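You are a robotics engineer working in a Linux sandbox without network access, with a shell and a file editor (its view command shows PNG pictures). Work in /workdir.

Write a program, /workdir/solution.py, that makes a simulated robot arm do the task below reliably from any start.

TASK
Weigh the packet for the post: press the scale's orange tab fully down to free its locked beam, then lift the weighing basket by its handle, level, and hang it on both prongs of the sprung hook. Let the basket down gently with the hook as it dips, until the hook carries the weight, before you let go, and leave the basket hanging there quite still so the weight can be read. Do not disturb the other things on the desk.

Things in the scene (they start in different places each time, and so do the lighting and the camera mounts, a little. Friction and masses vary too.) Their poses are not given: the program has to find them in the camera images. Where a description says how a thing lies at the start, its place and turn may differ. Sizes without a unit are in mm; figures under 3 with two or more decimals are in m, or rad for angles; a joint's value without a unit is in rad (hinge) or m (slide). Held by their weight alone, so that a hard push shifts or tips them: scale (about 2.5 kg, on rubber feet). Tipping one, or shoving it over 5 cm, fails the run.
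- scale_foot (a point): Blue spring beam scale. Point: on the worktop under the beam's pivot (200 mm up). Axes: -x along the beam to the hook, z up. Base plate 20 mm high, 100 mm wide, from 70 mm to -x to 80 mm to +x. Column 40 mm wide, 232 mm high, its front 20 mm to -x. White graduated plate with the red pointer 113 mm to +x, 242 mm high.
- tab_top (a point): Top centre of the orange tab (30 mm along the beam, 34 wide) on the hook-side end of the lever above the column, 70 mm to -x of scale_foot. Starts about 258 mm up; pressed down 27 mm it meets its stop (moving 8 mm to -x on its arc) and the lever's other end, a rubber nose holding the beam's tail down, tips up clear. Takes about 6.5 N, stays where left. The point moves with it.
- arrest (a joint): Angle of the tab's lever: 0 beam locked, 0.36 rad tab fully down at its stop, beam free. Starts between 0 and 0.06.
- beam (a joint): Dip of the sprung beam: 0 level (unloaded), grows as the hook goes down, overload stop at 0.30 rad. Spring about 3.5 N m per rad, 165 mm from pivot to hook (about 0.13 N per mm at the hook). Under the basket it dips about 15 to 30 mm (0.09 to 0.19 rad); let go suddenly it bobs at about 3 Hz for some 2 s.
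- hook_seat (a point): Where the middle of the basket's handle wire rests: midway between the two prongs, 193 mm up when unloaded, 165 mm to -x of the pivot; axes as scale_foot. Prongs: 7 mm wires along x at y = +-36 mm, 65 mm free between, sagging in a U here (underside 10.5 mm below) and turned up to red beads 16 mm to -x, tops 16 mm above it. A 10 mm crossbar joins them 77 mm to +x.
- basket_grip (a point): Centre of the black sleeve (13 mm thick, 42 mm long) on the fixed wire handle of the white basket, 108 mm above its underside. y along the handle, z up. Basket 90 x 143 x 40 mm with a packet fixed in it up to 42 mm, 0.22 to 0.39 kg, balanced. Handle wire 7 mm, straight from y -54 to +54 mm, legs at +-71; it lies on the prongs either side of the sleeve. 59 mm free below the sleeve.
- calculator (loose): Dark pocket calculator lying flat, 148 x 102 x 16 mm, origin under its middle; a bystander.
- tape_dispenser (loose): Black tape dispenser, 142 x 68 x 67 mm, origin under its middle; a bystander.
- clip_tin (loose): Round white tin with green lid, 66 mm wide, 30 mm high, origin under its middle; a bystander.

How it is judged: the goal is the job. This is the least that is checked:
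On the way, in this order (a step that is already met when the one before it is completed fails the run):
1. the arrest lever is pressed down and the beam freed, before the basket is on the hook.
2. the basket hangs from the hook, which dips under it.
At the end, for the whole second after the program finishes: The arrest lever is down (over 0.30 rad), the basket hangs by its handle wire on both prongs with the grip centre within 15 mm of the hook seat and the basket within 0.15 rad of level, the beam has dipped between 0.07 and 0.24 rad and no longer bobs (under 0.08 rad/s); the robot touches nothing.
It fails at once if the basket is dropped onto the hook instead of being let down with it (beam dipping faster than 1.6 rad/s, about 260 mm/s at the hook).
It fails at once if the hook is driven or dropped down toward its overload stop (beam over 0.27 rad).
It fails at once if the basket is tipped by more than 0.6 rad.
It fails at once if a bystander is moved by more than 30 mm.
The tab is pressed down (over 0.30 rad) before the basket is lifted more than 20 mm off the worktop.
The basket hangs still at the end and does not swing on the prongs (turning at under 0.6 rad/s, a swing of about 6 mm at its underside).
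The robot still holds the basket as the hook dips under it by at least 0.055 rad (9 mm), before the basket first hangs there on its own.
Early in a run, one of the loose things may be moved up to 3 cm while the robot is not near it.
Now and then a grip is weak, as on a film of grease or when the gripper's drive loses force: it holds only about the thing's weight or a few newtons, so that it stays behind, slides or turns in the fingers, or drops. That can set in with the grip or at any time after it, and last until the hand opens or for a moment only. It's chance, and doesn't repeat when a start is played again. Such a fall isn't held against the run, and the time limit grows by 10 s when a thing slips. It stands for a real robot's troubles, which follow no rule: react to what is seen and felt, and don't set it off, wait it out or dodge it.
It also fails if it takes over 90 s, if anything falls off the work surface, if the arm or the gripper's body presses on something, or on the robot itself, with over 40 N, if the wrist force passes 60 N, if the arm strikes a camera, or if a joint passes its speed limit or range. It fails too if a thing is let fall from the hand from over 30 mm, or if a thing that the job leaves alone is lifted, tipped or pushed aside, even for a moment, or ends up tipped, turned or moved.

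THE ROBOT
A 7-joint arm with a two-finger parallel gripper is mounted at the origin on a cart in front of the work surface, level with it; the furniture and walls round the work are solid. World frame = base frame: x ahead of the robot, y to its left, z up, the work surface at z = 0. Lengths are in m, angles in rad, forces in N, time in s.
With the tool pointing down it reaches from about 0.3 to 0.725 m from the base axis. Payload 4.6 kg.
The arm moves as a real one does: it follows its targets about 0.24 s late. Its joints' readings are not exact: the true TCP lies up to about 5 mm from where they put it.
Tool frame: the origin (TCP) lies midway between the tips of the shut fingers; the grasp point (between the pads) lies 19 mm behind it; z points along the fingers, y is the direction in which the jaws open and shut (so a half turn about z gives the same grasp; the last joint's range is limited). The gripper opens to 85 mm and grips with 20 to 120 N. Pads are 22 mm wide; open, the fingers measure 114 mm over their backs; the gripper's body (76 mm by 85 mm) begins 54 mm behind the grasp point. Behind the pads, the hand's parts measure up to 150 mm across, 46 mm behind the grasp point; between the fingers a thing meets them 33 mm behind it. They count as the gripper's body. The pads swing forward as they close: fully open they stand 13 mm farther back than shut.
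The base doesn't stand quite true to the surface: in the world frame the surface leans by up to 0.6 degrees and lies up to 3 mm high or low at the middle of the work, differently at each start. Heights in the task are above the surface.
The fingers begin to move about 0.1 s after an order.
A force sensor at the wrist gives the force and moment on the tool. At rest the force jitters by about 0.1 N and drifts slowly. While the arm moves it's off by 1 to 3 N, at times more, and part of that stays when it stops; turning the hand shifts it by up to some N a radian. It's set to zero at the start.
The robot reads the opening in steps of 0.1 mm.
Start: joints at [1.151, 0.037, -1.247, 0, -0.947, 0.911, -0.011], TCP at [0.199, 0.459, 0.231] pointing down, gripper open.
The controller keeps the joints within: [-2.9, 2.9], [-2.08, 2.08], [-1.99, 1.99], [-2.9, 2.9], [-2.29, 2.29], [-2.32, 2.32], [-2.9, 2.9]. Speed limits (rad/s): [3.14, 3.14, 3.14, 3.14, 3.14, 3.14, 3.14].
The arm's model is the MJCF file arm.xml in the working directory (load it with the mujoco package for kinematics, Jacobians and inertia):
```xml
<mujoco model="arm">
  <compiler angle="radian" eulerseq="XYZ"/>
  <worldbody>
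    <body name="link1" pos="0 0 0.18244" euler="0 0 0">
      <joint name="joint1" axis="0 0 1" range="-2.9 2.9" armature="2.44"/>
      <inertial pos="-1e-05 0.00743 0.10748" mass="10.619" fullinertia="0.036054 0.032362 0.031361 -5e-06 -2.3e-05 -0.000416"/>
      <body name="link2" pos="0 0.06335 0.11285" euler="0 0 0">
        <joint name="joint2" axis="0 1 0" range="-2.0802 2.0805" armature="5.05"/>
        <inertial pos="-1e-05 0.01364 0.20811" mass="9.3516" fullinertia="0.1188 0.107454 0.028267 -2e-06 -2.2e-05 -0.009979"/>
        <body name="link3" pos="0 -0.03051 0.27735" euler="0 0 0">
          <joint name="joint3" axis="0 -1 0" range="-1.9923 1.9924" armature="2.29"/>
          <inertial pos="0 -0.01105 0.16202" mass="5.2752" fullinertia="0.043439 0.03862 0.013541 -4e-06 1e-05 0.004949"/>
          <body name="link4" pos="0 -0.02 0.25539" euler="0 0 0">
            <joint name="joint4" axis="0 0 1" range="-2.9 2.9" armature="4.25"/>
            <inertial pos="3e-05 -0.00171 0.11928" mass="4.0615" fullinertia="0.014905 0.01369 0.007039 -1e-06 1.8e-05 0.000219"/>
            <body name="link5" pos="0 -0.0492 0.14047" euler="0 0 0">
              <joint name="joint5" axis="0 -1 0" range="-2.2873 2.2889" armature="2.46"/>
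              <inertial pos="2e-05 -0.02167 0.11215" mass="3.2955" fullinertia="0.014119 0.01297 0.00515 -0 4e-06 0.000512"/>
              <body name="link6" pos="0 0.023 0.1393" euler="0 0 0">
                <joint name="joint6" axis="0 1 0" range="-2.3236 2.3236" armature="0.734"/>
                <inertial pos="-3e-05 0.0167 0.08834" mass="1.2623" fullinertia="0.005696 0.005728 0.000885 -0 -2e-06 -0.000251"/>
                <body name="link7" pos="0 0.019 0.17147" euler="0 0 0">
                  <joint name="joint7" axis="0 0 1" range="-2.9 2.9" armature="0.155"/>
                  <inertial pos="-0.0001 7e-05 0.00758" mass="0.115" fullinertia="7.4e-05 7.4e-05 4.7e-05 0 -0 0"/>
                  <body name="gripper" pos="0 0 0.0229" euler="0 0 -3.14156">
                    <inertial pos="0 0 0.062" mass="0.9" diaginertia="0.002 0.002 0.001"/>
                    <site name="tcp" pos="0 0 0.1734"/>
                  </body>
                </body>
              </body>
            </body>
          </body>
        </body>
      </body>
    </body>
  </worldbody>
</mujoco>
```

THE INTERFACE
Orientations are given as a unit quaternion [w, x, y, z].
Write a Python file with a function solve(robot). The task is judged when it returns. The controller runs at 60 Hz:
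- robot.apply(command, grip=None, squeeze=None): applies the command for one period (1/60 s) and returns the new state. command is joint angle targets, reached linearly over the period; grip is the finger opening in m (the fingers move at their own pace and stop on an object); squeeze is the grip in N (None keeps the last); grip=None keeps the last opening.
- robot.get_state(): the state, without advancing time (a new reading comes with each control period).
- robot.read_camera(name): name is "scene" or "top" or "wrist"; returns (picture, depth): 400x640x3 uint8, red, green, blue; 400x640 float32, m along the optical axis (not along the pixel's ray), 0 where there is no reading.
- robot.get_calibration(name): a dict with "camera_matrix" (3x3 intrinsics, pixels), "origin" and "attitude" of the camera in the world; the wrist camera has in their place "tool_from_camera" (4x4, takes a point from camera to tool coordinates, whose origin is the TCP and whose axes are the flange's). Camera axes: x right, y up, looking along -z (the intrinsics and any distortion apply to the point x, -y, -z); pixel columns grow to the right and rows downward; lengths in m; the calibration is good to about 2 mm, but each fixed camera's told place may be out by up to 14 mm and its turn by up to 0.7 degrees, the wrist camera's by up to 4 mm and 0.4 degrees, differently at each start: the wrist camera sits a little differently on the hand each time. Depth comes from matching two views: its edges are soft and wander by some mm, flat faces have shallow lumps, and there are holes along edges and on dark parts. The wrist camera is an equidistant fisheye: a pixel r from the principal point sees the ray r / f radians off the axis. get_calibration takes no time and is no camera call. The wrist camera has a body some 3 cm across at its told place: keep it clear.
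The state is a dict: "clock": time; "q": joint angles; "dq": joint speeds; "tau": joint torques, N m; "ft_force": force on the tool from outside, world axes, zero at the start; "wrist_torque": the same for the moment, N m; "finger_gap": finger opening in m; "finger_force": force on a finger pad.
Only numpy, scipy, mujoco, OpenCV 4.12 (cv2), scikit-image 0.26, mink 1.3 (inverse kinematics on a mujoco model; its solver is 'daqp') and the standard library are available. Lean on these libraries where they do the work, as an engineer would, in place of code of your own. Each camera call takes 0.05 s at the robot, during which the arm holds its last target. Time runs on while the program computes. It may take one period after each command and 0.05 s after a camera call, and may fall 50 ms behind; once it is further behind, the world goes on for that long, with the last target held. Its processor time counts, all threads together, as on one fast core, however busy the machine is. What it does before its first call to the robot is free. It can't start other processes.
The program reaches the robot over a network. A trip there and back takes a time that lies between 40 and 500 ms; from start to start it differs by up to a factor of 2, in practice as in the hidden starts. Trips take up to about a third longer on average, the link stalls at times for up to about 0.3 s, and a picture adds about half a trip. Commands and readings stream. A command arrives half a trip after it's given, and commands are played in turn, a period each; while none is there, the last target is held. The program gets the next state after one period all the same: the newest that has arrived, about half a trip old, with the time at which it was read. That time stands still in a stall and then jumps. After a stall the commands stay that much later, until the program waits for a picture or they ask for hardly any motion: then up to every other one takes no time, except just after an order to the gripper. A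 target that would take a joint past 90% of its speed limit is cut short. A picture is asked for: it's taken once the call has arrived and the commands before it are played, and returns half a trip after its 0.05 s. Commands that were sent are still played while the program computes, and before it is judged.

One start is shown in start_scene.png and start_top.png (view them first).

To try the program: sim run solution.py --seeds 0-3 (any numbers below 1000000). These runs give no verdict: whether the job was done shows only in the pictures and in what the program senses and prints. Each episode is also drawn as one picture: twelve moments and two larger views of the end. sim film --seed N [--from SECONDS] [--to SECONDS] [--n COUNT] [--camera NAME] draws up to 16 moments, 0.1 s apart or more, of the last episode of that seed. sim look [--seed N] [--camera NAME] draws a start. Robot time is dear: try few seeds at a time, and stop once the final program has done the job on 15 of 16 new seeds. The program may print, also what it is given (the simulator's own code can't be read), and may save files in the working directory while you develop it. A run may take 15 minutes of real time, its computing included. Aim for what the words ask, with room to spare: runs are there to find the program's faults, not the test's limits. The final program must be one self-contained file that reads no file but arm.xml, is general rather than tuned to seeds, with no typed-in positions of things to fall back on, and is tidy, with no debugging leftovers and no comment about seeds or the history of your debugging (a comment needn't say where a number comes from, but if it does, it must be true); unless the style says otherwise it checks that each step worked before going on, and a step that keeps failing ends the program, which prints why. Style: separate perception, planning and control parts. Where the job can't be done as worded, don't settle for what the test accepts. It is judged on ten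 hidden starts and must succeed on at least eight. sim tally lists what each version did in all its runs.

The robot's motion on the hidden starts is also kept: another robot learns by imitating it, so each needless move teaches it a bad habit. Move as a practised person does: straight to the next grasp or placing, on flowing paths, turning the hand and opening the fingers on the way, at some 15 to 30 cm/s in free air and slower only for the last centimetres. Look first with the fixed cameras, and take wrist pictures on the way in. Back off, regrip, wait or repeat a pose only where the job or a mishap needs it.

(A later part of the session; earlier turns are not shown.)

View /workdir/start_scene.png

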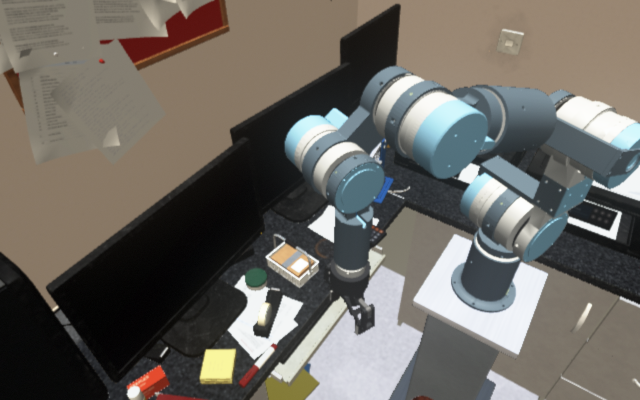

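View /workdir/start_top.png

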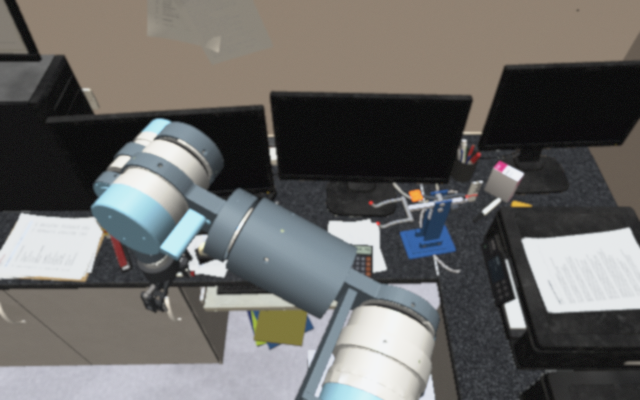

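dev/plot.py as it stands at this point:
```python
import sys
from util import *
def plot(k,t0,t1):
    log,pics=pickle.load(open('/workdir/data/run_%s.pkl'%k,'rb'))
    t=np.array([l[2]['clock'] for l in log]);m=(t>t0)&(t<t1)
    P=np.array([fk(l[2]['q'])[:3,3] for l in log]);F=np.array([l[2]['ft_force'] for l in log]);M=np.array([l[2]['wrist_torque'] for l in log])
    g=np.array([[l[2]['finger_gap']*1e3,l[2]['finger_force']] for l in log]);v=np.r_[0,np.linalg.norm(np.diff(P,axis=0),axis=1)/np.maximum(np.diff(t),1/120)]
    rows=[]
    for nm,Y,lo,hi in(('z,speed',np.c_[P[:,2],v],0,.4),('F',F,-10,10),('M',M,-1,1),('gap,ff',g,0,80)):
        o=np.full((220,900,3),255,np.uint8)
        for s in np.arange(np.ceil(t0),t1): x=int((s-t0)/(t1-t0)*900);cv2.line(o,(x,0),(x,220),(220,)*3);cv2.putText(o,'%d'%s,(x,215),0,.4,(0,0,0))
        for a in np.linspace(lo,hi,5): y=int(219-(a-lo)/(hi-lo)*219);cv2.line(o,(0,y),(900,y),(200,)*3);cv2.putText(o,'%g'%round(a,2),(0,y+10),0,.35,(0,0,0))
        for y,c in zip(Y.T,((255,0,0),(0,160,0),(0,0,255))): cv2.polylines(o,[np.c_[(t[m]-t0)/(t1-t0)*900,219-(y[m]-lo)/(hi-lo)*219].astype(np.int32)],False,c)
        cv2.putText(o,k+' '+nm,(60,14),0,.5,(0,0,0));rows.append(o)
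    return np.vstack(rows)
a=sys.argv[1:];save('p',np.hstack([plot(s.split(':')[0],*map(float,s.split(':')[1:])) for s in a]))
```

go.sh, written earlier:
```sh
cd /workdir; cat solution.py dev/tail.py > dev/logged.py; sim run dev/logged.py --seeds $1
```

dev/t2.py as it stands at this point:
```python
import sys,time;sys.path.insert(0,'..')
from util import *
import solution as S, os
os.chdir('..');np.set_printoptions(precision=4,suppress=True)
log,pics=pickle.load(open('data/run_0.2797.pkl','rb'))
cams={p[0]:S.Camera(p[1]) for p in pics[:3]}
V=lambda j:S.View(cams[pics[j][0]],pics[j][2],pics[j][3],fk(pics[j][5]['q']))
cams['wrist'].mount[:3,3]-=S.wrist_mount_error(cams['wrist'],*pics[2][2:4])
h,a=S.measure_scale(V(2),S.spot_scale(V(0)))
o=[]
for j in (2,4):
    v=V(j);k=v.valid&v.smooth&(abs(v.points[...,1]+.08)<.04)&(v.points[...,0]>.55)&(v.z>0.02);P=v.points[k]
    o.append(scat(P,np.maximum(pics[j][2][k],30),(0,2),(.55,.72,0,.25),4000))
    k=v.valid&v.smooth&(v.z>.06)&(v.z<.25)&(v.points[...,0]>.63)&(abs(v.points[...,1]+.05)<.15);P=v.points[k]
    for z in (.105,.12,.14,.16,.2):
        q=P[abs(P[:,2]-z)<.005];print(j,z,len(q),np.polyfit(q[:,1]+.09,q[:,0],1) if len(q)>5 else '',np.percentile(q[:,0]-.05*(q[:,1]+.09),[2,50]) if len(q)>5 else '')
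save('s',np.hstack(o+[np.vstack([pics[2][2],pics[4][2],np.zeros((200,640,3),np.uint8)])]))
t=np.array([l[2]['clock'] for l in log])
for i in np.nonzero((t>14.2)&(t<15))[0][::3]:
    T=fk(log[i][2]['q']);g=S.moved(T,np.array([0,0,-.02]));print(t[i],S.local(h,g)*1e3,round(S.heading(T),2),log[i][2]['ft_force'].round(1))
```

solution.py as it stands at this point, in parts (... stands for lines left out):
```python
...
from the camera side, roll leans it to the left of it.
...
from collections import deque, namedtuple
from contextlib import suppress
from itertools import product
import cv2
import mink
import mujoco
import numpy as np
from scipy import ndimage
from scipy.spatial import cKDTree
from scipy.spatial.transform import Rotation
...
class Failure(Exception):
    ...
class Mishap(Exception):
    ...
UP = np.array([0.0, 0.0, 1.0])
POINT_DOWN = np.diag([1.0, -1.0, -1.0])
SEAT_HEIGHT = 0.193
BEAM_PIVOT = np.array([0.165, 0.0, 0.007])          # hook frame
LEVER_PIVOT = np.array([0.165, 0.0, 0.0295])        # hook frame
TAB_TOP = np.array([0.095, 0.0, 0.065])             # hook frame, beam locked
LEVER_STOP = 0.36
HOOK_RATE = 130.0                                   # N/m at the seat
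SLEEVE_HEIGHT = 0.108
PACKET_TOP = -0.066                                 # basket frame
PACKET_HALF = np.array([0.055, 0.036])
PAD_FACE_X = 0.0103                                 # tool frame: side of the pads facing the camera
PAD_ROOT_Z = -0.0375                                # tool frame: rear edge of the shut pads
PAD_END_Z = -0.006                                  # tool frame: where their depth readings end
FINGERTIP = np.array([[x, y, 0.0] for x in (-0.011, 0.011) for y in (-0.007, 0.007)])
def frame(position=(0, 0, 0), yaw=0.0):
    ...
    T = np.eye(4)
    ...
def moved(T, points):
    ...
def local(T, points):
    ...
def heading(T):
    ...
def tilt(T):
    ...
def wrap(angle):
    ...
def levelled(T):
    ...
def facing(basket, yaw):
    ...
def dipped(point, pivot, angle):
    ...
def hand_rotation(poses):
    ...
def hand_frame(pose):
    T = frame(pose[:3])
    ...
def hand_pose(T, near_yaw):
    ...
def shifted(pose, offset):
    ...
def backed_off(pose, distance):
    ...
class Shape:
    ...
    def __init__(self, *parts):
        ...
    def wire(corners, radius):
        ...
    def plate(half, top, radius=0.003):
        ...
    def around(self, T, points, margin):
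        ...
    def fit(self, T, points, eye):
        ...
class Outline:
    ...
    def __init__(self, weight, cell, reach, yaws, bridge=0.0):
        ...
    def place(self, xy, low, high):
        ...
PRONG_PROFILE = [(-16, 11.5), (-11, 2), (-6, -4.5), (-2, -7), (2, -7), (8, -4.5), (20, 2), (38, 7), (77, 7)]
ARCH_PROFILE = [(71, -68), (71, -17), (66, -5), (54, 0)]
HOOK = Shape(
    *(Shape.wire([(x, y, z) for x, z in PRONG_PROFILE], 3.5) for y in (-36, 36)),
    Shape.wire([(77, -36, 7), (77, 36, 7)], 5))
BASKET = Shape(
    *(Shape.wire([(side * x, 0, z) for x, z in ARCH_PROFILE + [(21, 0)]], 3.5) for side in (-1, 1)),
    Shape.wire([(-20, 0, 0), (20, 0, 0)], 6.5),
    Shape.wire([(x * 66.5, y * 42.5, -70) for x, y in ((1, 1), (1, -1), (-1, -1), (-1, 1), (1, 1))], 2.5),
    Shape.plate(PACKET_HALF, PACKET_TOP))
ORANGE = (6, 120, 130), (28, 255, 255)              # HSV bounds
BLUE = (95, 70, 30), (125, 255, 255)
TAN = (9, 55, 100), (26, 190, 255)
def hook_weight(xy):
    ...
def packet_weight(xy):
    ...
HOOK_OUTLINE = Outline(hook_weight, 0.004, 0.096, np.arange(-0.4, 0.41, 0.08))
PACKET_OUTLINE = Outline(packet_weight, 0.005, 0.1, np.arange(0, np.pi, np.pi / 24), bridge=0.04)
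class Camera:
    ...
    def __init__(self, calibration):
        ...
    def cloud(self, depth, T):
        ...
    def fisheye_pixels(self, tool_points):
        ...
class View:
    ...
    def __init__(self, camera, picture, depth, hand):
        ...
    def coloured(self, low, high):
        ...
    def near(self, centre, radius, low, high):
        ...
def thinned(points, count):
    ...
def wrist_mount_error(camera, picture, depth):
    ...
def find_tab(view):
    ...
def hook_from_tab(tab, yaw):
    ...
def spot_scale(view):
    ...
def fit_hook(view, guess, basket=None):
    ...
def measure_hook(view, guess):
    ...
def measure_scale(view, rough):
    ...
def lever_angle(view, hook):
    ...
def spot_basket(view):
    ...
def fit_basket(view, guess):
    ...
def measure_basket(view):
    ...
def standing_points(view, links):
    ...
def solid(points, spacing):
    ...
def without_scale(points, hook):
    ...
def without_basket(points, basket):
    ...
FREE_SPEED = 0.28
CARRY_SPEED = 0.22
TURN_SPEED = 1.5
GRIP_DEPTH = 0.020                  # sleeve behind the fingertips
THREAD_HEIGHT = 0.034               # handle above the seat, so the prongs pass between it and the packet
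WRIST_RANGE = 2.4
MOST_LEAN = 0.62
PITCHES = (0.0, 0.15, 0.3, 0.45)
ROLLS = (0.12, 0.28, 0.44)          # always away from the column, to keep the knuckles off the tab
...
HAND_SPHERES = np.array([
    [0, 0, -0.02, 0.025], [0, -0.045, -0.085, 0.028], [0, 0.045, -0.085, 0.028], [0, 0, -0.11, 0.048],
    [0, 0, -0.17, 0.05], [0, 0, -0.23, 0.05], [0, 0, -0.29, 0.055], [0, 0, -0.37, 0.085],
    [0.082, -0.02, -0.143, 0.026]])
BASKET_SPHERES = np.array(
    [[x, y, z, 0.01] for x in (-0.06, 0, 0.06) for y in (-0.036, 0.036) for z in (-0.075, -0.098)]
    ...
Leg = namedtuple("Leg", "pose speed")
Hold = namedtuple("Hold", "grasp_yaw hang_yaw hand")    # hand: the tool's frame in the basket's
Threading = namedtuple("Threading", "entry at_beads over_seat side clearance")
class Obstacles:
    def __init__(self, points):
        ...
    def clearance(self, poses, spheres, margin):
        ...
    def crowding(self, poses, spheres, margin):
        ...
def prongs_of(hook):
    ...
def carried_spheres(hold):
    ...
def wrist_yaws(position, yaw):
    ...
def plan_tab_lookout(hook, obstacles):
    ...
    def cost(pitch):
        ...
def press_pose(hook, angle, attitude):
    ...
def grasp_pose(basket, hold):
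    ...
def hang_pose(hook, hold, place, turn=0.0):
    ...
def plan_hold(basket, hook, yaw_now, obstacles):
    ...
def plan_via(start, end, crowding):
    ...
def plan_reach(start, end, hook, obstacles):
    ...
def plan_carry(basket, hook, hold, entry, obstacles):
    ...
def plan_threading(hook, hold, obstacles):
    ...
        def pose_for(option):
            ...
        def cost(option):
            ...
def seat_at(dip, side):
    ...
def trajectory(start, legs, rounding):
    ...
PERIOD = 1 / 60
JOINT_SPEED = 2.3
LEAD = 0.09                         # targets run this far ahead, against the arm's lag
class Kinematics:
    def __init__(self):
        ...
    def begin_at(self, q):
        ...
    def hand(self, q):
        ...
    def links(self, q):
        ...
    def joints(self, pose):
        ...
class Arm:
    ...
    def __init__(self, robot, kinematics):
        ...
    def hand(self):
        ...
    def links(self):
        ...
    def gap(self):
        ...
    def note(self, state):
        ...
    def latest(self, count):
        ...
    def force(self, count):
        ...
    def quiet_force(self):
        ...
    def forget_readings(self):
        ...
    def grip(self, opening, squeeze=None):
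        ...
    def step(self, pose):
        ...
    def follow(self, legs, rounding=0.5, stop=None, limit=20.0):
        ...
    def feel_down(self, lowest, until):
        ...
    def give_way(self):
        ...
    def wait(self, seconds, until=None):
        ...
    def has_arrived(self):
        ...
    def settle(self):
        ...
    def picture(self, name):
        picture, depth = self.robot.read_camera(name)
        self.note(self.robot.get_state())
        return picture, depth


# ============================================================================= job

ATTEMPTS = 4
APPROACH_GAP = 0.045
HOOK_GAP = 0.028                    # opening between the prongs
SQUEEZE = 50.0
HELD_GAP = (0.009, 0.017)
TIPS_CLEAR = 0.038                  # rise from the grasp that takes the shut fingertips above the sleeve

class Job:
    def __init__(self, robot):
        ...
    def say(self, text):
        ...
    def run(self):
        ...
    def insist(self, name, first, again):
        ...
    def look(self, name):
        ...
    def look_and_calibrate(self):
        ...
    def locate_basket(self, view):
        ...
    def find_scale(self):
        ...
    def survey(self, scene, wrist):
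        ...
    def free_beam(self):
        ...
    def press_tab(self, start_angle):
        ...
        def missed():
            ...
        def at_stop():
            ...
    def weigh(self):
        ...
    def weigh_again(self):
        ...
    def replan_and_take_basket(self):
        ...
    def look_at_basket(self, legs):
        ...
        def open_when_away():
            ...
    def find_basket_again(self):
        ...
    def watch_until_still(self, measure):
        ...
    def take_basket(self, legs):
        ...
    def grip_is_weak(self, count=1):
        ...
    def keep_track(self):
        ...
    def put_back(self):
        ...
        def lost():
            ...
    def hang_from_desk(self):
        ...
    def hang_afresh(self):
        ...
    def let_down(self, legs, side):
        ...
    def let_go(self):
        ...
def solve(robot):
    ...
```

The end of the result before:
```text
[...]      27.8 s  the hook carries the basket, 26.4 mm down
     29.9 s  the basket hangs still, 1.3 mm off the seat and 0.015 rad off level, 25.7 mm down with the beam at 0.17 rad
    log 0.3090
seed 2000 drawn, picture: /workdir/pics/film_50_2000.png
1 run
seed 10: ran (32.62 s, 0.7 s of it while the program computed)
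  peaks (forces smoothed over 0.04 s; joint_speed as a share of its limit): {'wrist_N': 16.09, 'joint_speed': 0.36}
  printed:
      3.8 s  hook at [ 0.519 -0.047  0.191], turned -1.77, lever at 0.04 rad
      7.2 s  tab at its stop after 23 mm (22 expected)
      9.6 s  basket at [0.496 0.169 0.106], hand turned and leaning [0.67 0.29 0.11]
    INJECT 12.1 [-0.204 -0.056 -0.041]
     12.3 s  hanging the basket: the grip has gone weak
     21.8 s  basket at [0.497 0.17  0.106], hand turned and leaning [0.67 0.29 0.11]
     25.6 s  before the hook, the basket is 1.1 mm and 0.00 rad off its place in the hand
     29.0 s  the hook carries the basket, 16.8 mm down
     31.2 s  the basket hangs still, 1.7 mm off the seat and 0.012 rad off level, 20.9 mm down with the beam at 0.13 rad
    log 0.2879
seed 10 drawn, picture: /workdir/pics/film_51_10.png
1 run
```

```bash
cd /workdir/dev && python plot.py 0.2879:11:32 0.3090:15:22
```

View /workdir/pics/p.png

View /workdir/pics/film_51_10.png

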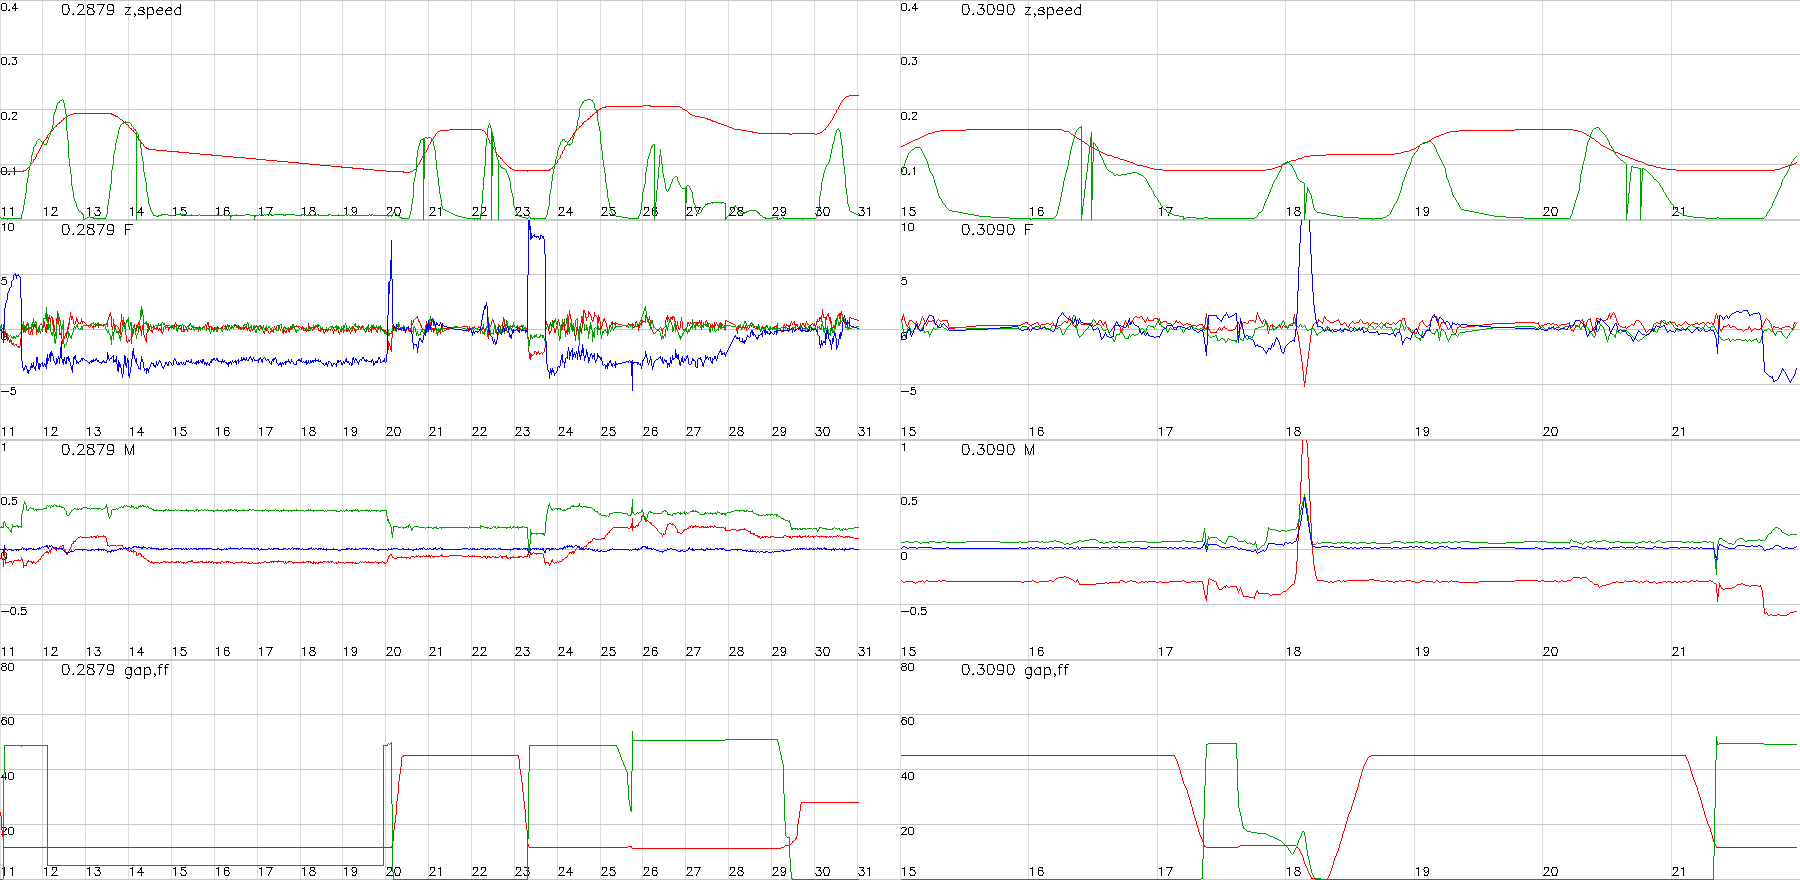

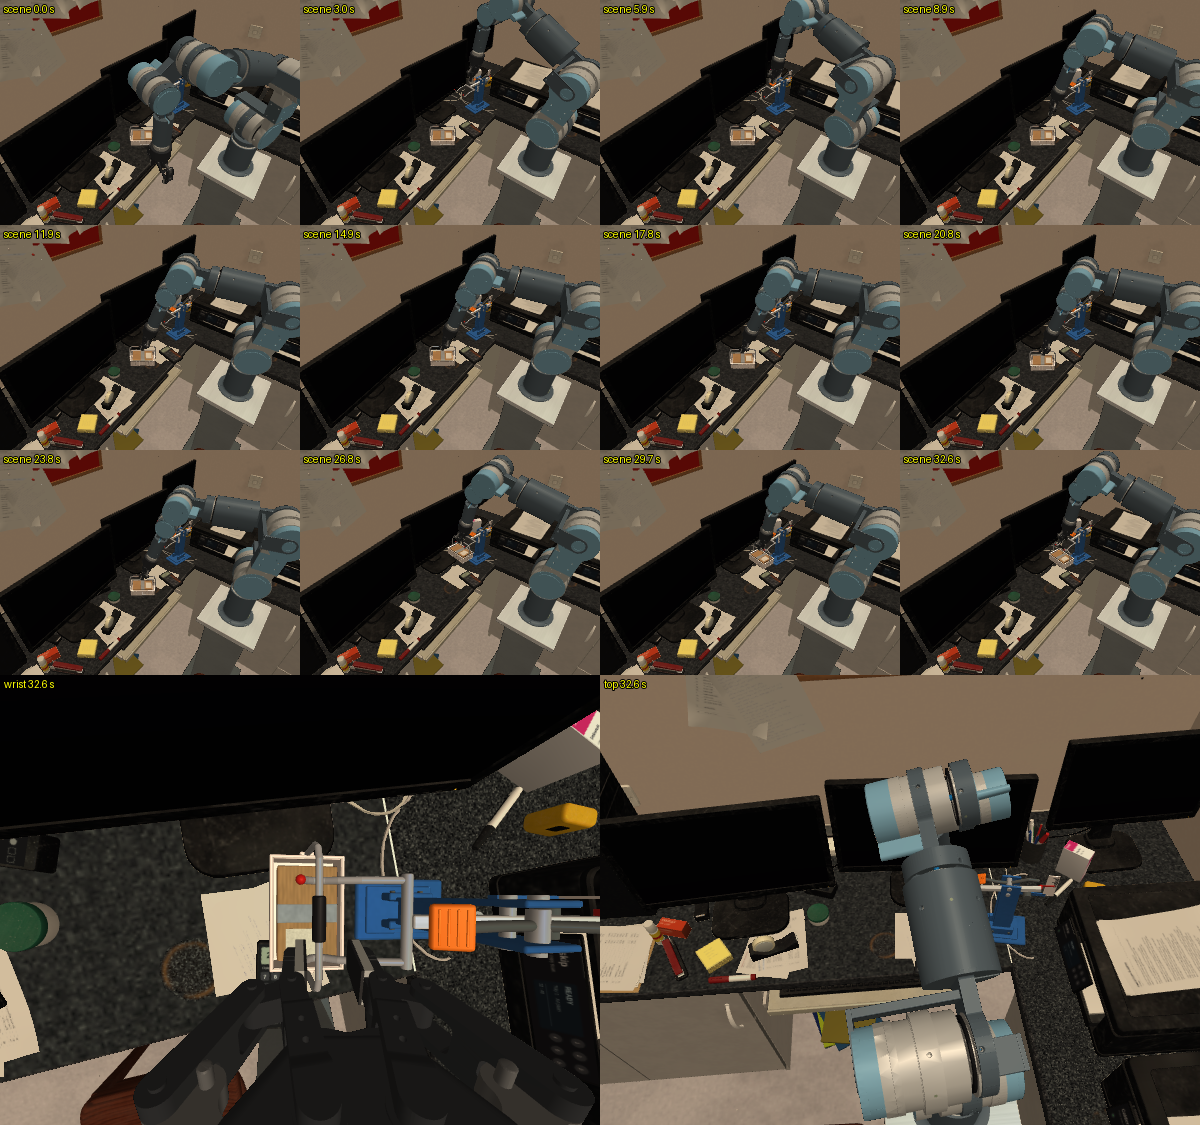

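```bash
cd /workdir && sed -i 's/^ATTEMPTS = 4/ATTEMPTS = 5/' solution.py && bash dev/go.sh 4
```

```text
seed 4: ran (25.52 s, 0.42 s of it while the program computed)
  peaks (forces smoothed over 0.04 s; joint_speed as a share of its limit): {'wrist_N': 15.61, 'joint_speed': 0.23}
  printed:
      3.8 s  hook at [ 0.582 -0.076  0.193], turned -1.97, lever at 0.01 rad
      7.0 s  tab at its stop after 25 mm (24 expected)
      9.5 s  basket at [0.495 0.21  0.107], hand turned and leaning [0.29 0.44 0.12]
     13.7 s  before the hook, the basket is 0.4 mm and 0.00 rad off its place in the hand
     24.1 s  stopped: the hook stands so close to the furniture that the basket cannot get onto it
    log 0.2797
seed 4 drawn, picture: /workdir/pics/film_52_4.png
1 run
```

View /workdir/pics/film_52_4.png

```bash
cd /workdir/dev && cat > t20.py <<'E'
exec(open('t7.py').read().split("for f in")[0])
log,pics=pickle.load(open('data/run_0.2797.pkl','rb'))
cams={p[0]:S.Camera(p[1]) for p in pics[:3]}
V=lambda j:S.View(cams[pics[j][0]],pics[j][2],pics[j][3],fk(pics[j][5]['q']))
cams['wrist'].mount[:3,3]-=S.wrist_mount_error(cams['wrist'],*pics[2][2:4])
h,a=S.measure_scale(V(2),S.spot_scale(V(0)))
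P=[];C=[]
for j in (2,):
    v=V(j);m=v.valid&v.smooth;p=S.local(h,v.points[m]);c=pics[j][2][m];k=(abs(p[:,1])<.2)&(abs(p[:,0])<.2)&(p[:,2]>-.15)&(p[:,2]<.07);P.append(p[k]);C.append(c[k])
P=np.vstack(P);C=np.clip(np.vstack(C)*1.5+60,0,255)
k=abs(P[:,0])<.045
save('s',np.hstack([scat(P,C,(0,1),(-.15,.15,-.15,.15),2500),scat(P[k],C[k],(1,2),(-.15,.15,-.2,.1),2500)]))
E
python t20.py
```

View /workdir/pics/s.png

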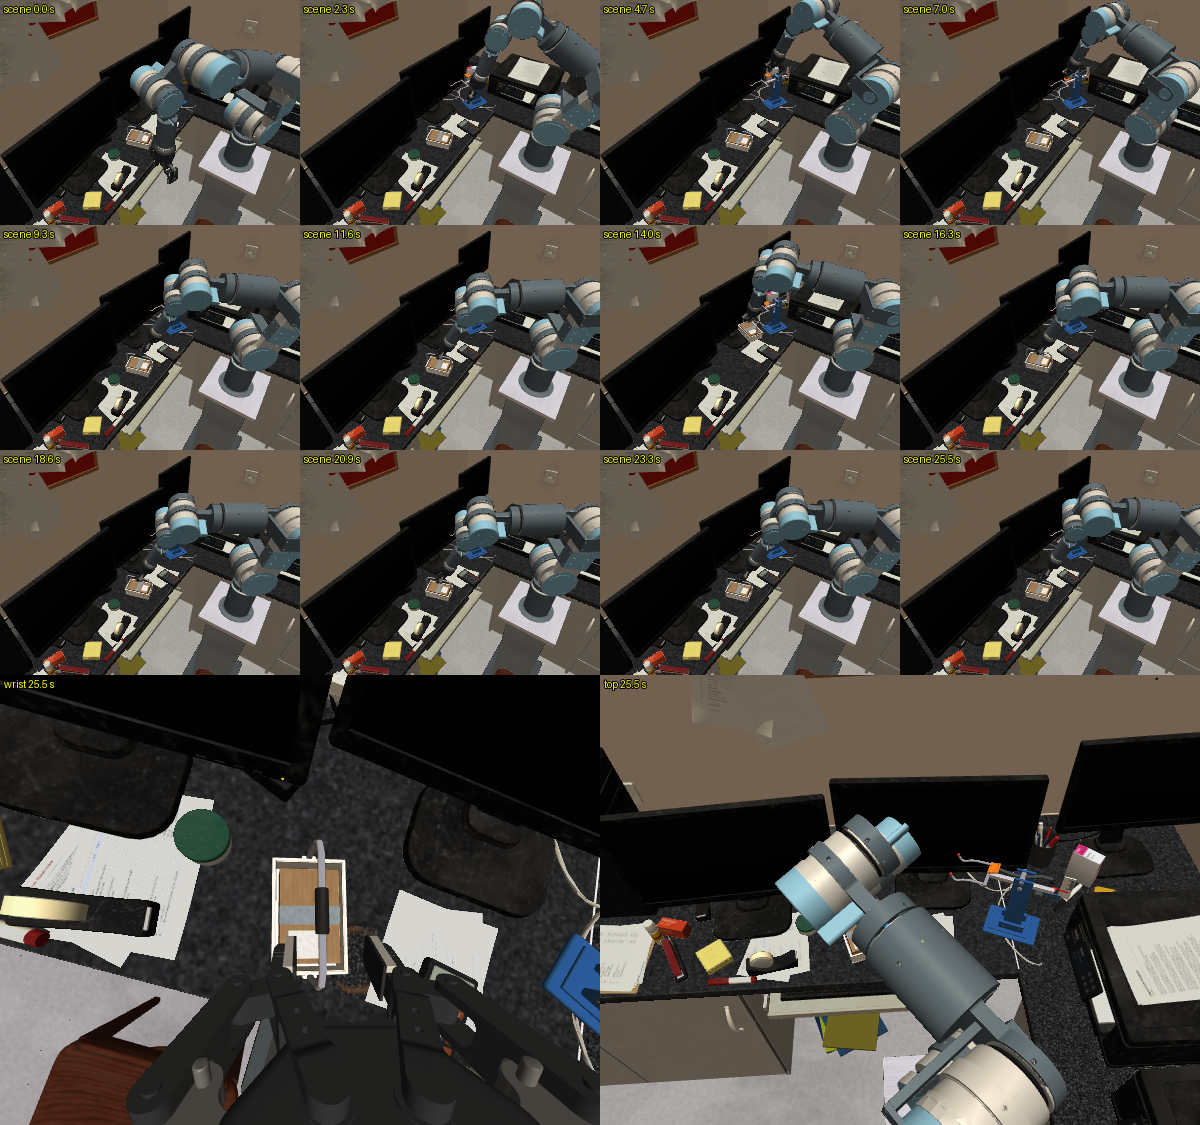

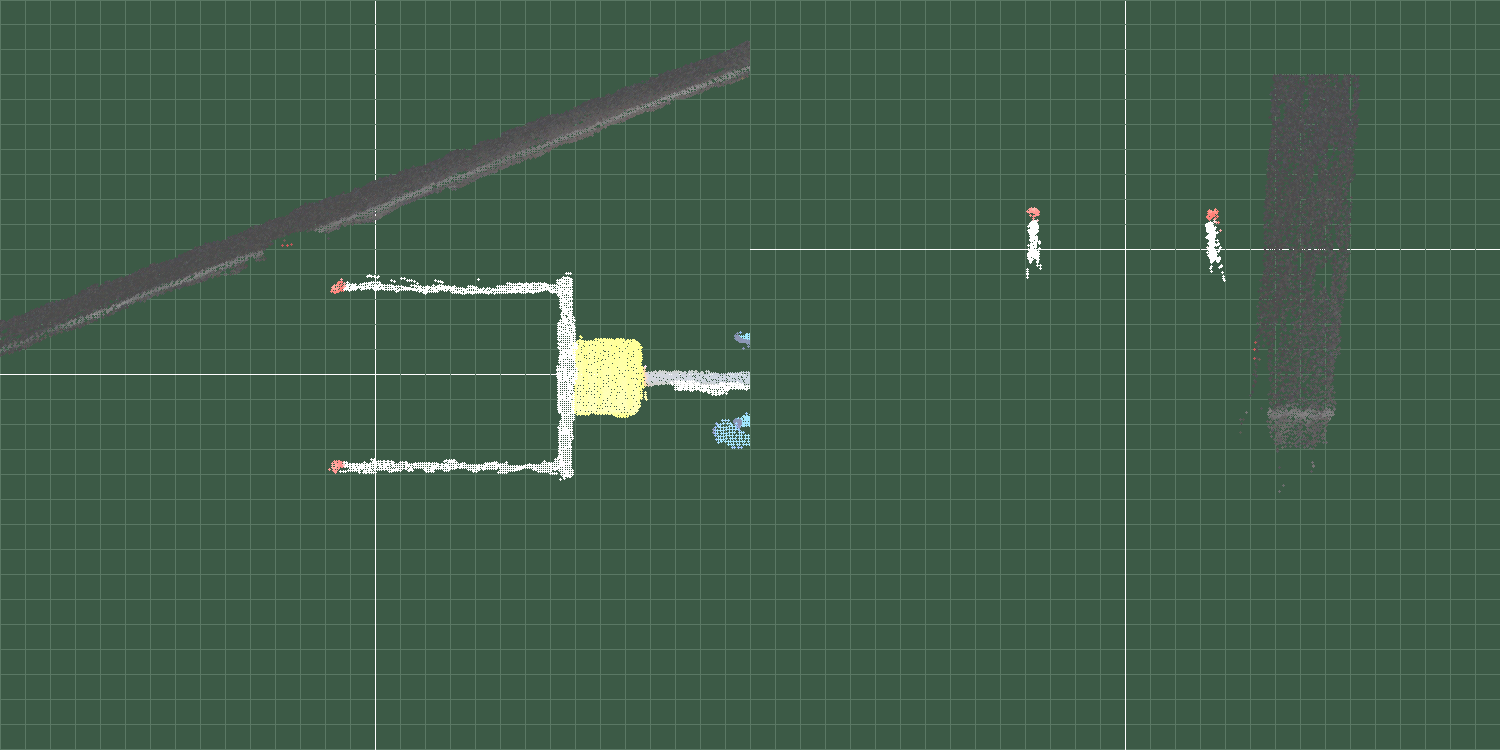

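```bash
cd /workdir && python - <<'E'
import ast,re
s=open('solution.py').read();t=ast.parse(s)
names={n.name for n in ast.walk(t) if isinstance(n,(ast.FunctionDef,ast.ClassDef))}|{x.id for n in t.body if isinstance(n,ast.Assign) for x in n.targets if isinstance(x,ast.Name)}|{a.asname or a.name for n in t.body if isinstance(n,(ast.Import,ast.ImportFrom)) for a in n.names}
print('used once:',[n for n in names if len(re.findall(r'\b'+n+r'\b',s))<2]);print(max(map(len,s.splitlines())),len(s.splitlines()),[l for l in s.splitlines() if 'print(' in l or 'seed' in l or 'open(' in l])
E
md5sum solution.py; sim run solution.py --seeds 3000-3003
```

```text
used once: []
120 1164 ['        print(f"{self.arm.state[\'clock\']:5.1f} s  {text}")']
b17f9fcf6724a9453762e1d002eafc43  solution.py
seed 3000: ran (19.41 s, 0.52 s of it while the program computed)
  peaks (forces smoothed over 0.04 s; joint_speed as a share of its limit): {'wrist_N': 22.62, 'joint_speed': 0.23}
  printed:
      3.9 s  hook at [ 0.489 -0.047  0.191], turned -1.51, lever at 0.01 rad
      6.3 s  tab at its stop after 24 mm (24 expected)
      8.9 s  basket at [0.45  0.241 0.104], hand turned and leaning [0.81 0.01 0.13]
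     12.9 s  before the hook, the basket is 1.1 mm and 0.00 rad off its place in the hand
     16.0 s  the hook carries the basket, 16.8 mm down
     18.1 s  the basket hangs still, 1.8 mm off the seat and 0.012 rad off level, 18.6 mm down with the beam at 0.12 rad
seed 3001: ran (19.45 s, 0.54 s of it while the program computed)
  peaks (forces smoothed over 0.04 s; joint_speed as a share of its limit): {'wrist_N': 21.47, 'joint_speed': 0.39}
  printed:
      3.7 s  hook at [ 0.469 -0.048  0.191], turned -1.85, lever at 0.01 rad
      6.2 s  tab at its stop after 25 mm (24 expected)
      8.6 s  basket at [0.519 0.174 0.107], hand turned and leaning [1.14 0.01 0.12]
     12.7 s  before the hook, the basket is 1.1 mm and 0.01 rad off its place in the hand
     16.0 s  the hook carries the basket, 22.2 mm down
     18.1 s  the basket hangs still, 1.9 mm off the seat and 0.005 rad off level, 20.5 mm down with the beam at 0.12 rad
seed 3002: ran (20.49 s, 0.53 s of it while the program computed)
  peaks (forces smoothed over 0.04 s; joint_speed as a share of its limit): {'wrist_N': 16.93, 'joint_speed': 0.29}
  printed:
      3.9 s  hook at [ 0.507 -0.103  0.191], turned -1.35, lever at 0.02 rad
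      7.2 s  tab at its stop after 26 mm (23 expected)
      9.8 s  basket at [0.528 0.196 0.105], hand turned and leaning [1.42 0.15 0.12]
     14.0 s  before the hook, the basket is 0.8 mm and 0.00 rad off its place in the hand
     17.2 s  the hook carries the basket, 14.8 mm down
     19.1 s  the basket hangs still, 0.6 mm off the seat and 0.009 rad off level, 16.6 mm down with the beam at 0.10 rad
seed 3003: ran (19.39 s, 0.63 s of it while the program computed)
  peaks (forces smoothed over 0.04 s; joint_speed as a share of its limit): {'wrist_N': 21.24, 'joint_speed': 0.5}
  printed:
      3.7 s  hook at [ 0.446 -0.026  0.193], turned -1.68, lever at 0.01 rad
      5.9 s  tab at its stop after 21 mm (23 expected)
      8.8 s  basket at [0.465 0.247 0.105], hand turned and leaning [-1.11  0.15  0.12]
     12.8 s  before the hook, the basket is 0.3 mm and 0.00 rad off its place in the hand
     15.9 s  the hook carries the basket, 24.0 mm down
     18.0 s  the basket hangs still, 1.0 mm off the seat and 0.005 rad off level, 25.7 mm down with the beam at 0.16 rad
seed 3000 drawn, picture: /workdir/pics/film_56_3000.png
seed 3001 drawn, picture: /workdir/pics/film_56_3001.png
seed 3002 drawn, picture: /workdir/pics/film_56_3002.png
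seed 3003 drawn, picture: /workdir/pics/film_56_3003.png
4 run
```

```bash
cd /workdir && sim run solution.py --seeds 3004-3007
```

```text
seed 3004: ran (18.47 s, 0.5 s of it while the program computed)
  peaks (forces smoothed over 0.04 s; joint_speed as a share of its limit): {'wrist_N': 22.79, 'joint_speed': 0.23}
  printed:
      3.7 s  hook at [ 0.468 -0.034  0.193], turned -1.45, lever at 0.02 rad
      6.0 s  tab at its stop after 23 mm (23 expected)
      8.3 s  basket at [0.476 0.186 0.107], hand turned and leaning [0.22 0.15 0.12]
     11.9 s  before the hook, the basket is 1.2 mm and 0.00 rad off its place in the hand
     15.1 s  the hook carries the basket, 25.7 mm down
     17.1 s  the basket hangs still, 1.6 mm off the seat and 0.006 rad off level, 26.3 mm down with the beam at 0.16 rad
seed 3005: ran (20.2 s, 0.61 s of it while the program computed)
  peaks (forces smoothed over 0.04 s; joint_speed as a share of its limit): {'wrist_N': 21.3, 'joint_speed': 0.51}
  printed:
      3.8 s  hook at [ 0.509 -0.027  0.192], turned -1.51, lever at -0.00 rad
      6.5 s  tab at its stop after 26 mm (25 expected)
      9.0 s  basket at [0.49  0.19  0.108], hand turned and leaning [-0.69  0.14  0.12]
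     12.9 s  before the hook, the basket is 0.7 mm and 0.00 rad off its place in the hand
     16.6 s  the hook carries the basket, 18.6 mm down
     18.8 s  the basket hangs still, 1.6 mm off the seat and 0.006 rad off level, 19.9 mm down with the beam at 0.12 rad
seed 3006: ran (19.82 s, 0.56 s of it while the program computed)
  peaks (forces smoothed over 0.04 s; joint_speed as a share of its limit): {'wrist_N': 19.88, 'joint_speed': 0.57}
  printed:
      3.9 s  hook at [ 0.462 -0.092  0.191], turned -1.18, lever at 0.01 rad
      6.4 s  tab at its stop after 25 mm (24 expected)
      9.0 s  basket at [0.542 0.216 0.106], hand turned and leaning [2.06 0.15 0.44]
     13.3 s  before the hook, the basket is 0.6 mm and 0.00 rad off its place in the hand
     16.5 s  the hook carries the basket, 25.0 mm down
     18.4 s  the basket hangs still, 1.4 mm off the seat and 0.008 rad off level, 25.9 mm down with the beam at 0.16 rad
seed 3007: ran (20.17 s, 0.47 s of it while the program computed)
  peaks (forces smoothed over 0.04 s; joint_speed as a share of its limit): {'wrist_N': 16.29, 'joint_speed': 0.57}
  printed:
      3.6 s  hook at [ 0.515 -0.015  0.193], turned -1.80, lever at 0.00 rad
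      6.7 s  tab at its stop after 25 mm (24 expected)
      9.2 s  basket at [0.52  0.194 0.106], hand turned and leaning [1.68 0.3  0.12]
     13.6 s  before the hook, the basket is 1.6 mm and 0.00 rad off its place in the hand
     16.8 s  the hook carries the basket, 19.7 mm down
     18.8 s  the basket hangs still, 2.2 mm off the seat and 0.005 rad off level, 20.0 mm down with the beam at 0.14 rad
seed 3004 drawn, picture: /workdir/pics/film_60_3004.png
seed 3005 drawn, picture: /workdir/pics/film_60_3005.png
seed 3006 drawn, picture: /workdir/pics/film_60_3006.png
seed 3007 drawn, picture: /workdir/pics/film_60_3007.png
4 run
```

```bash
cd /workdir && sim run solution.py --seeds 3008-3011
```

```text
seed 3008: ran (19.38 s, 0.38 s of it while the program computed)
  peaks (forces smoothed over 0.04 s; joint_speed as a share of its limit): {'wrist_N': 18.14, 'joint_speed': 0.68}
  printed:
      3.5 s  hook at [ 0.477 -0.006  0.192], turned -1.35, lever at -0.03 rad
      6.0 s  tab at its stop after 26 mm (26 expected)
      8.4 s  basket at [0.507 0.22  0.106], hand turned and leaning [ 2.25 -0.    0.44]
     12.9 s  before the hook, the basket is 0.8 mm and 0.00 rad off its place in the hand
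     16.1 s  the hook carries the basket, 20.1 mm down
     18.0 s  the basket hangs still, 1.8 mm off the seat and 0.006 rad off level, 20.6 mm down with the beam at 0.14 rad
seed 3009: ran (20.95 s, 0.53 s of it while the program computed)
  peaks (forces smoothed over 0.04 s; joint_speed as a share of its limit): {'wrist_N': 19.54, 'joint_speed': 0.66}
  printed:
      3.9 s  hook at [ 0.549 -0.075  0.19 ], turned -2.07, lever at -0.02 rad
      6.5 s  tab at its stop after 27 mm (26 expected)
      9.2 s  basket at [0.511 0.239 0.105], hand turned and leaning [1.71 0.45 0.12]
     13.8 s  before the hook, the basket is 0.8 mm and 0.00 rad off its place in the hand
     17.4 s  the hook carries the basket, 25.0 mm down
     19.6 s  the basket hangs still, 1.0 mm off the seat and 0.007 rad off level, 25.1 mm down with the beam at 0.16 rad
seed 3010: ran (20.13 s, 0.57 s of it while the program computed)
  peaks (forces smoothed over 0.04 s; joint_speed as a share of its limit): {'wrist_N': 24.75, 'joint_speed': 0.57}
  printed:
      3.7 s  hook at [ 0.462 -0.026  0.193], turned -1.47, lever at 0.01 rad
      6.1 s  tab at its stop after 25 mm (24 expected)
      8.7 s  basket at [0.527 0.22  0.104], hand turned and leaning [ 2.07 -0.    0.43]
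     13.2 s  before the hook, the basket is 0.6 mm and 0.00 rad off its place in the hand
     16.4 s  the hook carries the basket, 24.9 mm down
     18.7 s  the basket hangs still, 1.6 mm off the seat and 0.007 rad off level, 26.7 mm down with the beam at 0.17 rad
seed 3011: ran (23.38 s, 0.6 s of it while the program computed)
  peaks (forces smoothed over 0.04 s; joint_speed as a share of its limit): {'wrist_N': 21.8, 'joint_speed': 0.32}
  printed:
      4.0 s  hook at [ 0.463 -0.094  0.194], turned -1.36, lever at 0.02 rad
      6.4 s  tab at its stop after 24 mm (23 expected)
      8.8 s  basket at [0.507 0.147 0.107], hand turned and leaning [-0.18  0.01  0.12]
     10.9 s  hanging the basket: the grip has gone weak
     12.9 s  basket at [0.506 0.145 0.107], hand turned and leaning [-0.19  0.    0.12]
     16.8 s  before the hook, the basket is 1.5 mm and 0.01 rad off its place in the hand
     19.9 s  the hook carries the basket, 16.9 mm down
     22.0 s  the basket hangs still, 2.5 mm off the seat and 0.005 rad off level, 17.8 mm down with the beam at 0.11 rad
seed 3008 drawn, picture: /workdir/pics/film_64_3008.png
seed 3009 drawn, picture: /workdir/pics/film_64_3009.png
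seed 3010 drawn, picture: /workdir/pics/film_64_3010.png
seed 3011 drawn, picture: /workdir/pics/film_64_3011.png
4 run
```

```bash
cd /workdir && sim run solution.py --seeds 3012-3015
```

```text
seed 3012: ran (22.24 s, 0.51 s of it while the program computed)
  peaks (forces smoothed over 0.04 s; joint_speed as a share of its limit): {'wrist_N': 23.78, 'joint_speed': 0.24}
  printed:
      3.8 s  hook at [ 0.483 -0.083  0.195], turned -1.58, lever at -0.00 rad
      6.4 s  tab at its stop after 26 mm (24 expected)
      9.5 s  basket at [0.452 0.294 0.106], hand turned and leaning [ 1.51 -0.01  0.1 ]
     14.1 s  before the hook, the basket is 1.5 mm and 0.00 rad off its place in the hand
     18.7 s  the hook carries the basket, 23.5 mm down
     20.9 s  the basket hangs still, 3.3 mm off the seat and 0.014 rad off level, 24.3 mm down with the beam at 0.16 rad
seed 3013: ran (19.8 s, 0.52 s of it while the program computed)
  peaks (forces smoothed over 0.04 s; joint_speed as a share of its limit): {'wrist_N': 20.89, 'joint_speed': 0.62}
  printed:
      3.6 s  hook at [ 0.462 -0.044  0.192], turned -1.45, lever at 0.01 rad
      6.1 s  tab at its stop after 24 mm (23 expected)
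      8.8 s  basket at [0.563 0.25  0.105], hand turned and leaning [2.15 0.01 0.43]
     13.2 s  before the hook, the basket is 1.0 mm and 0.00 rad off its place in the hand
     16.5 s  the hook carries the basket, 26.1 mm down
     18.4 s  the basket hangs still, 1.5 mm off the seat and 0.012 rad off level, 25.5 mm down with the beam at 0.16 rad
seed 3014: ran (19.38 s, 0.46 s of it while the program computed)
  peaks (forces smoothed over 0.04 s; joint_speed as a share of its limit): {'wrist_N': 20.63, 'joint_speed': 0.52}
  printed:
      3.6 s  hook at [ 0.4   -0.094  0.191], turned -0.96, lever at 0.02 rad
      6.0 s  tab at its stop after 23 mm (23 expected)
      8.5 s  basket at [0.522 0.185 0.102], hand turned and leaning [-0.18  0.29  0.12]
     13.0 s  before the hook, the basket is 0.4 mm and 0.01 rad off its place in the hand
     16.1 s  the hook carries the basket, 24.9 mm down
     18.0 s  the basket hangs still, 2.1 mm off the seat and 0.004 rad off level, 27.3 mm down with the beam at 0.17 rad
seed 3015: ran (19.35 s, 0.46 s of it while the program computed)
  peaks (forces smoothed over 0.04 s; joint_speed as a share of its limit): {'wrist_N': 22.33, 'joint_speed': 0.31}
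  printed:
      3.3 s  hook at [0.469 0.008 0.191], turned -1.75, lever at -0.00 rad
      5.9 s  tab at its stop after 26 mm (25 expected)
      8.2 s  basket at [0.512 0.227 0.105], hand turned and leaning [-0.33  0.29  0.12]
     11.9 s  before the hook, the basket is 0.8 mm and 0.00 rad off its place in the hand
     16.1 s  the hook carries the basket, 24.4 mm down
     18.0 s  the basket hangs still, 1.2 mm off the seat and 0.011 rad off level, 24.7 mm down with the beam at 0.16 rad
seed 3012 drawn, picture: /workdir/pics/film_68_3012.png
seed 3013 drawn, picture: /workdir/pics/film_68_3013.png
seed 3014 drawn, picture: /workdir/pics/film_68_3014.png
seed 3015 drawn, picture: /workdir/pics/film_68_3015.png
4 run
```

```bash
cd /workdir && python - <<'E'
import cv2,glob,numpy as np
T=[]
for s in range(3000,3016):
    im=cv2.imread(glob.glob(f'pics/film_*_{s}.png')[0]);t=im[755:1055,130:560].copy();cv2.putText(t,str(s),(5,20),0,.7,(0,255,255),2);T.append(t)
cv2.imwrite('pics/ends.png',np.vstack([np.hstack(T[i:i+4]) for i in range(0,16,4)]))
E
md5sum solution.py; sim tally | tail -9
```

View /workdir/pics/ends.png

```text
b17f9fcf6724a9453762e1d002eafc43  solution.py
version 12, solution.py: 8 runs, on seeds 2000-2007; peak wrist force 24 N, highest fall 0 mm, largest shift of a thing to be left alone 0 mm
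version 13, dev/logged.py: 1 runs, on seeds 2000; peak wrist force 17 N, highest fall 0 mm, largest shift of a thing to be left alone 0 mm
version 14, dev/logged.py: 3 runs, on seeds 21,25,2000; peak wrist force 60 N, highest fall 0 mm, largest shift of a thing to be left alone 0 mm
version 15, dev/injected.py: 1 runs, on seeds 2000; peak wrist force 17 N, highest fall 0 mm, largest shift of a thing to be left alone 0 mm
version 16, dev/injected.py: 1 runs, on seeds 9; peak wrist force 20 N, highest fall 0 mm, largest shift of a thing to be left alone 0 mm
version 17, dev/injected.py: 1 runs, on seeds 2000; peak wrist force 17 N, highest fall 0 mm, largest shift of a thing to be left alone 0 mm
version 18, dev/injected.py: 1 runs, on seeds 10; peak wrist force 16 N, highest fall 0 mm, largest shift of a thing to be left alone 0 mm
version 19, dev/logged.py: 1 runs, on seeds 4; peak wrist force 16 N, highest fall 0 mm, largest shift of a thing to be left alone 0 mm
version 20, solution.py as it stands: 16 runs, on seeds 3000-3015; peak wrist force 25 N, highest fall 0 mm, largest shift of a thing to be left alone 0 mm
```

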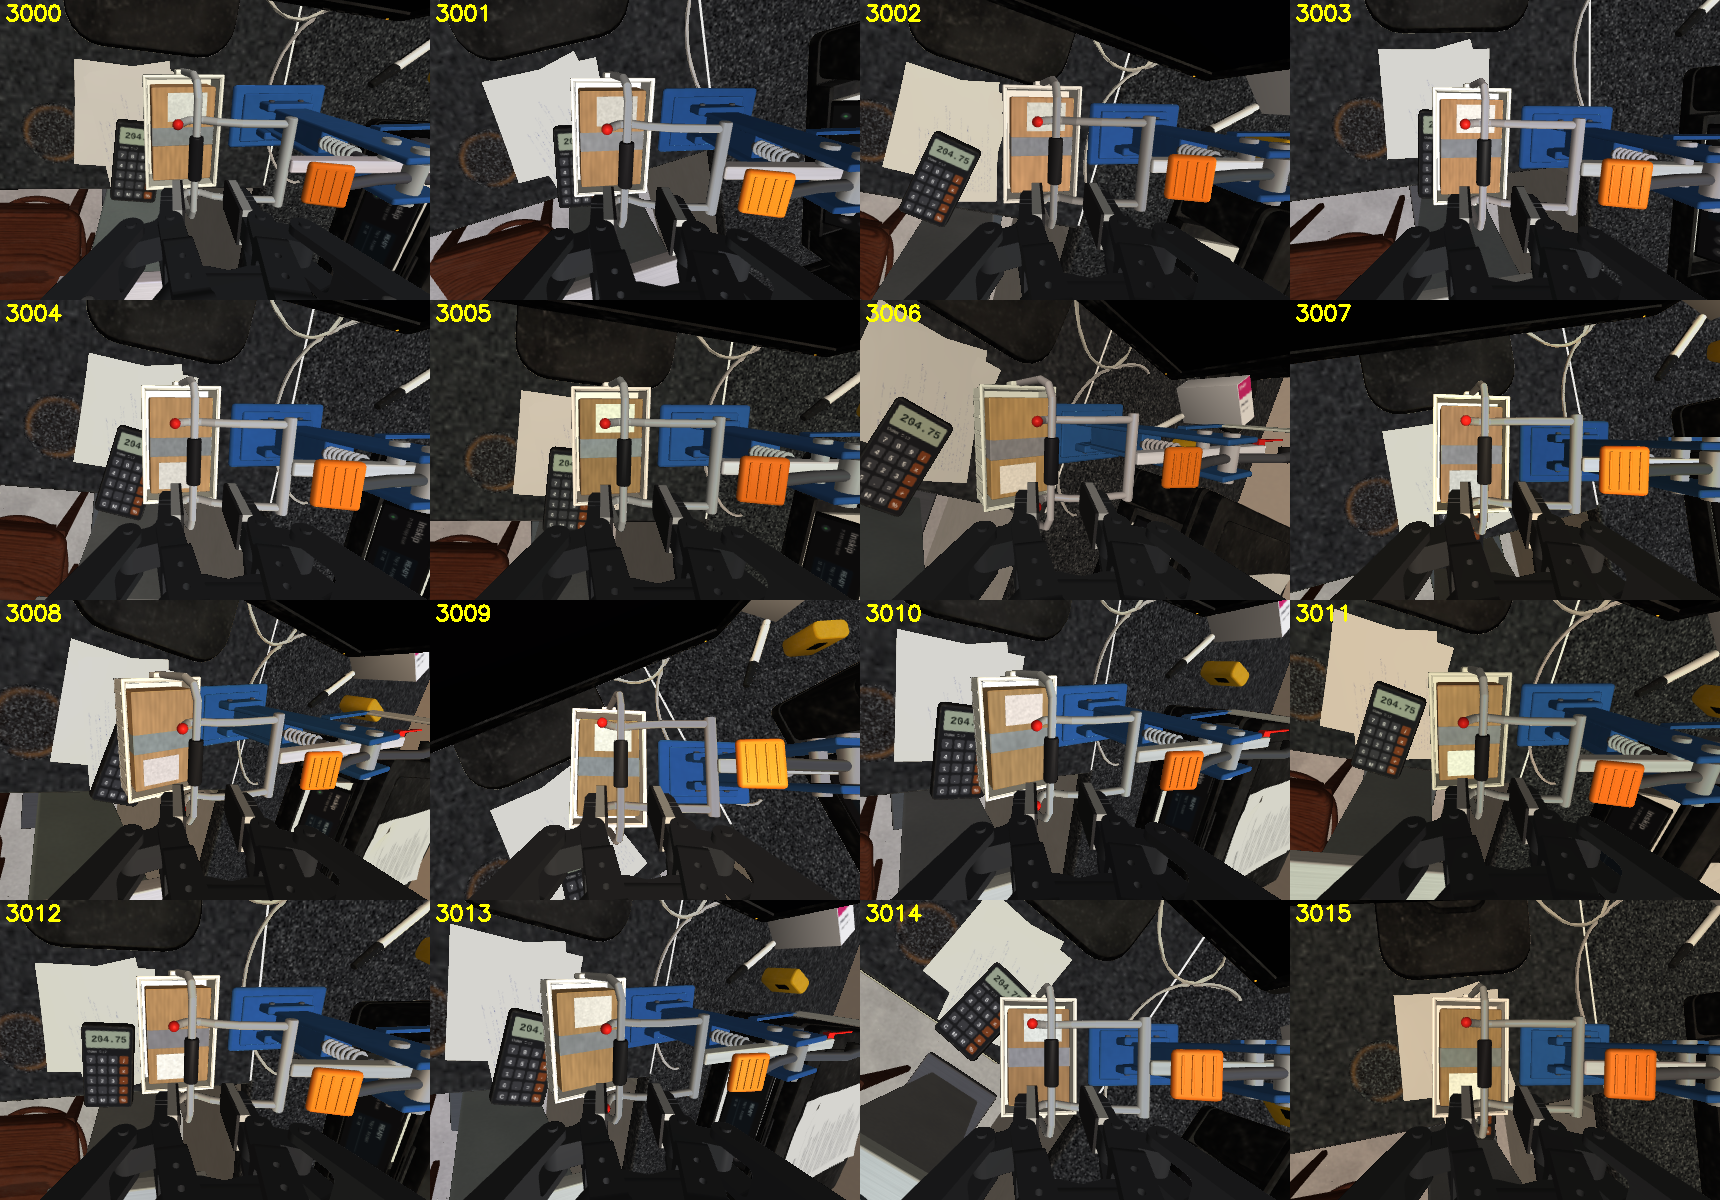

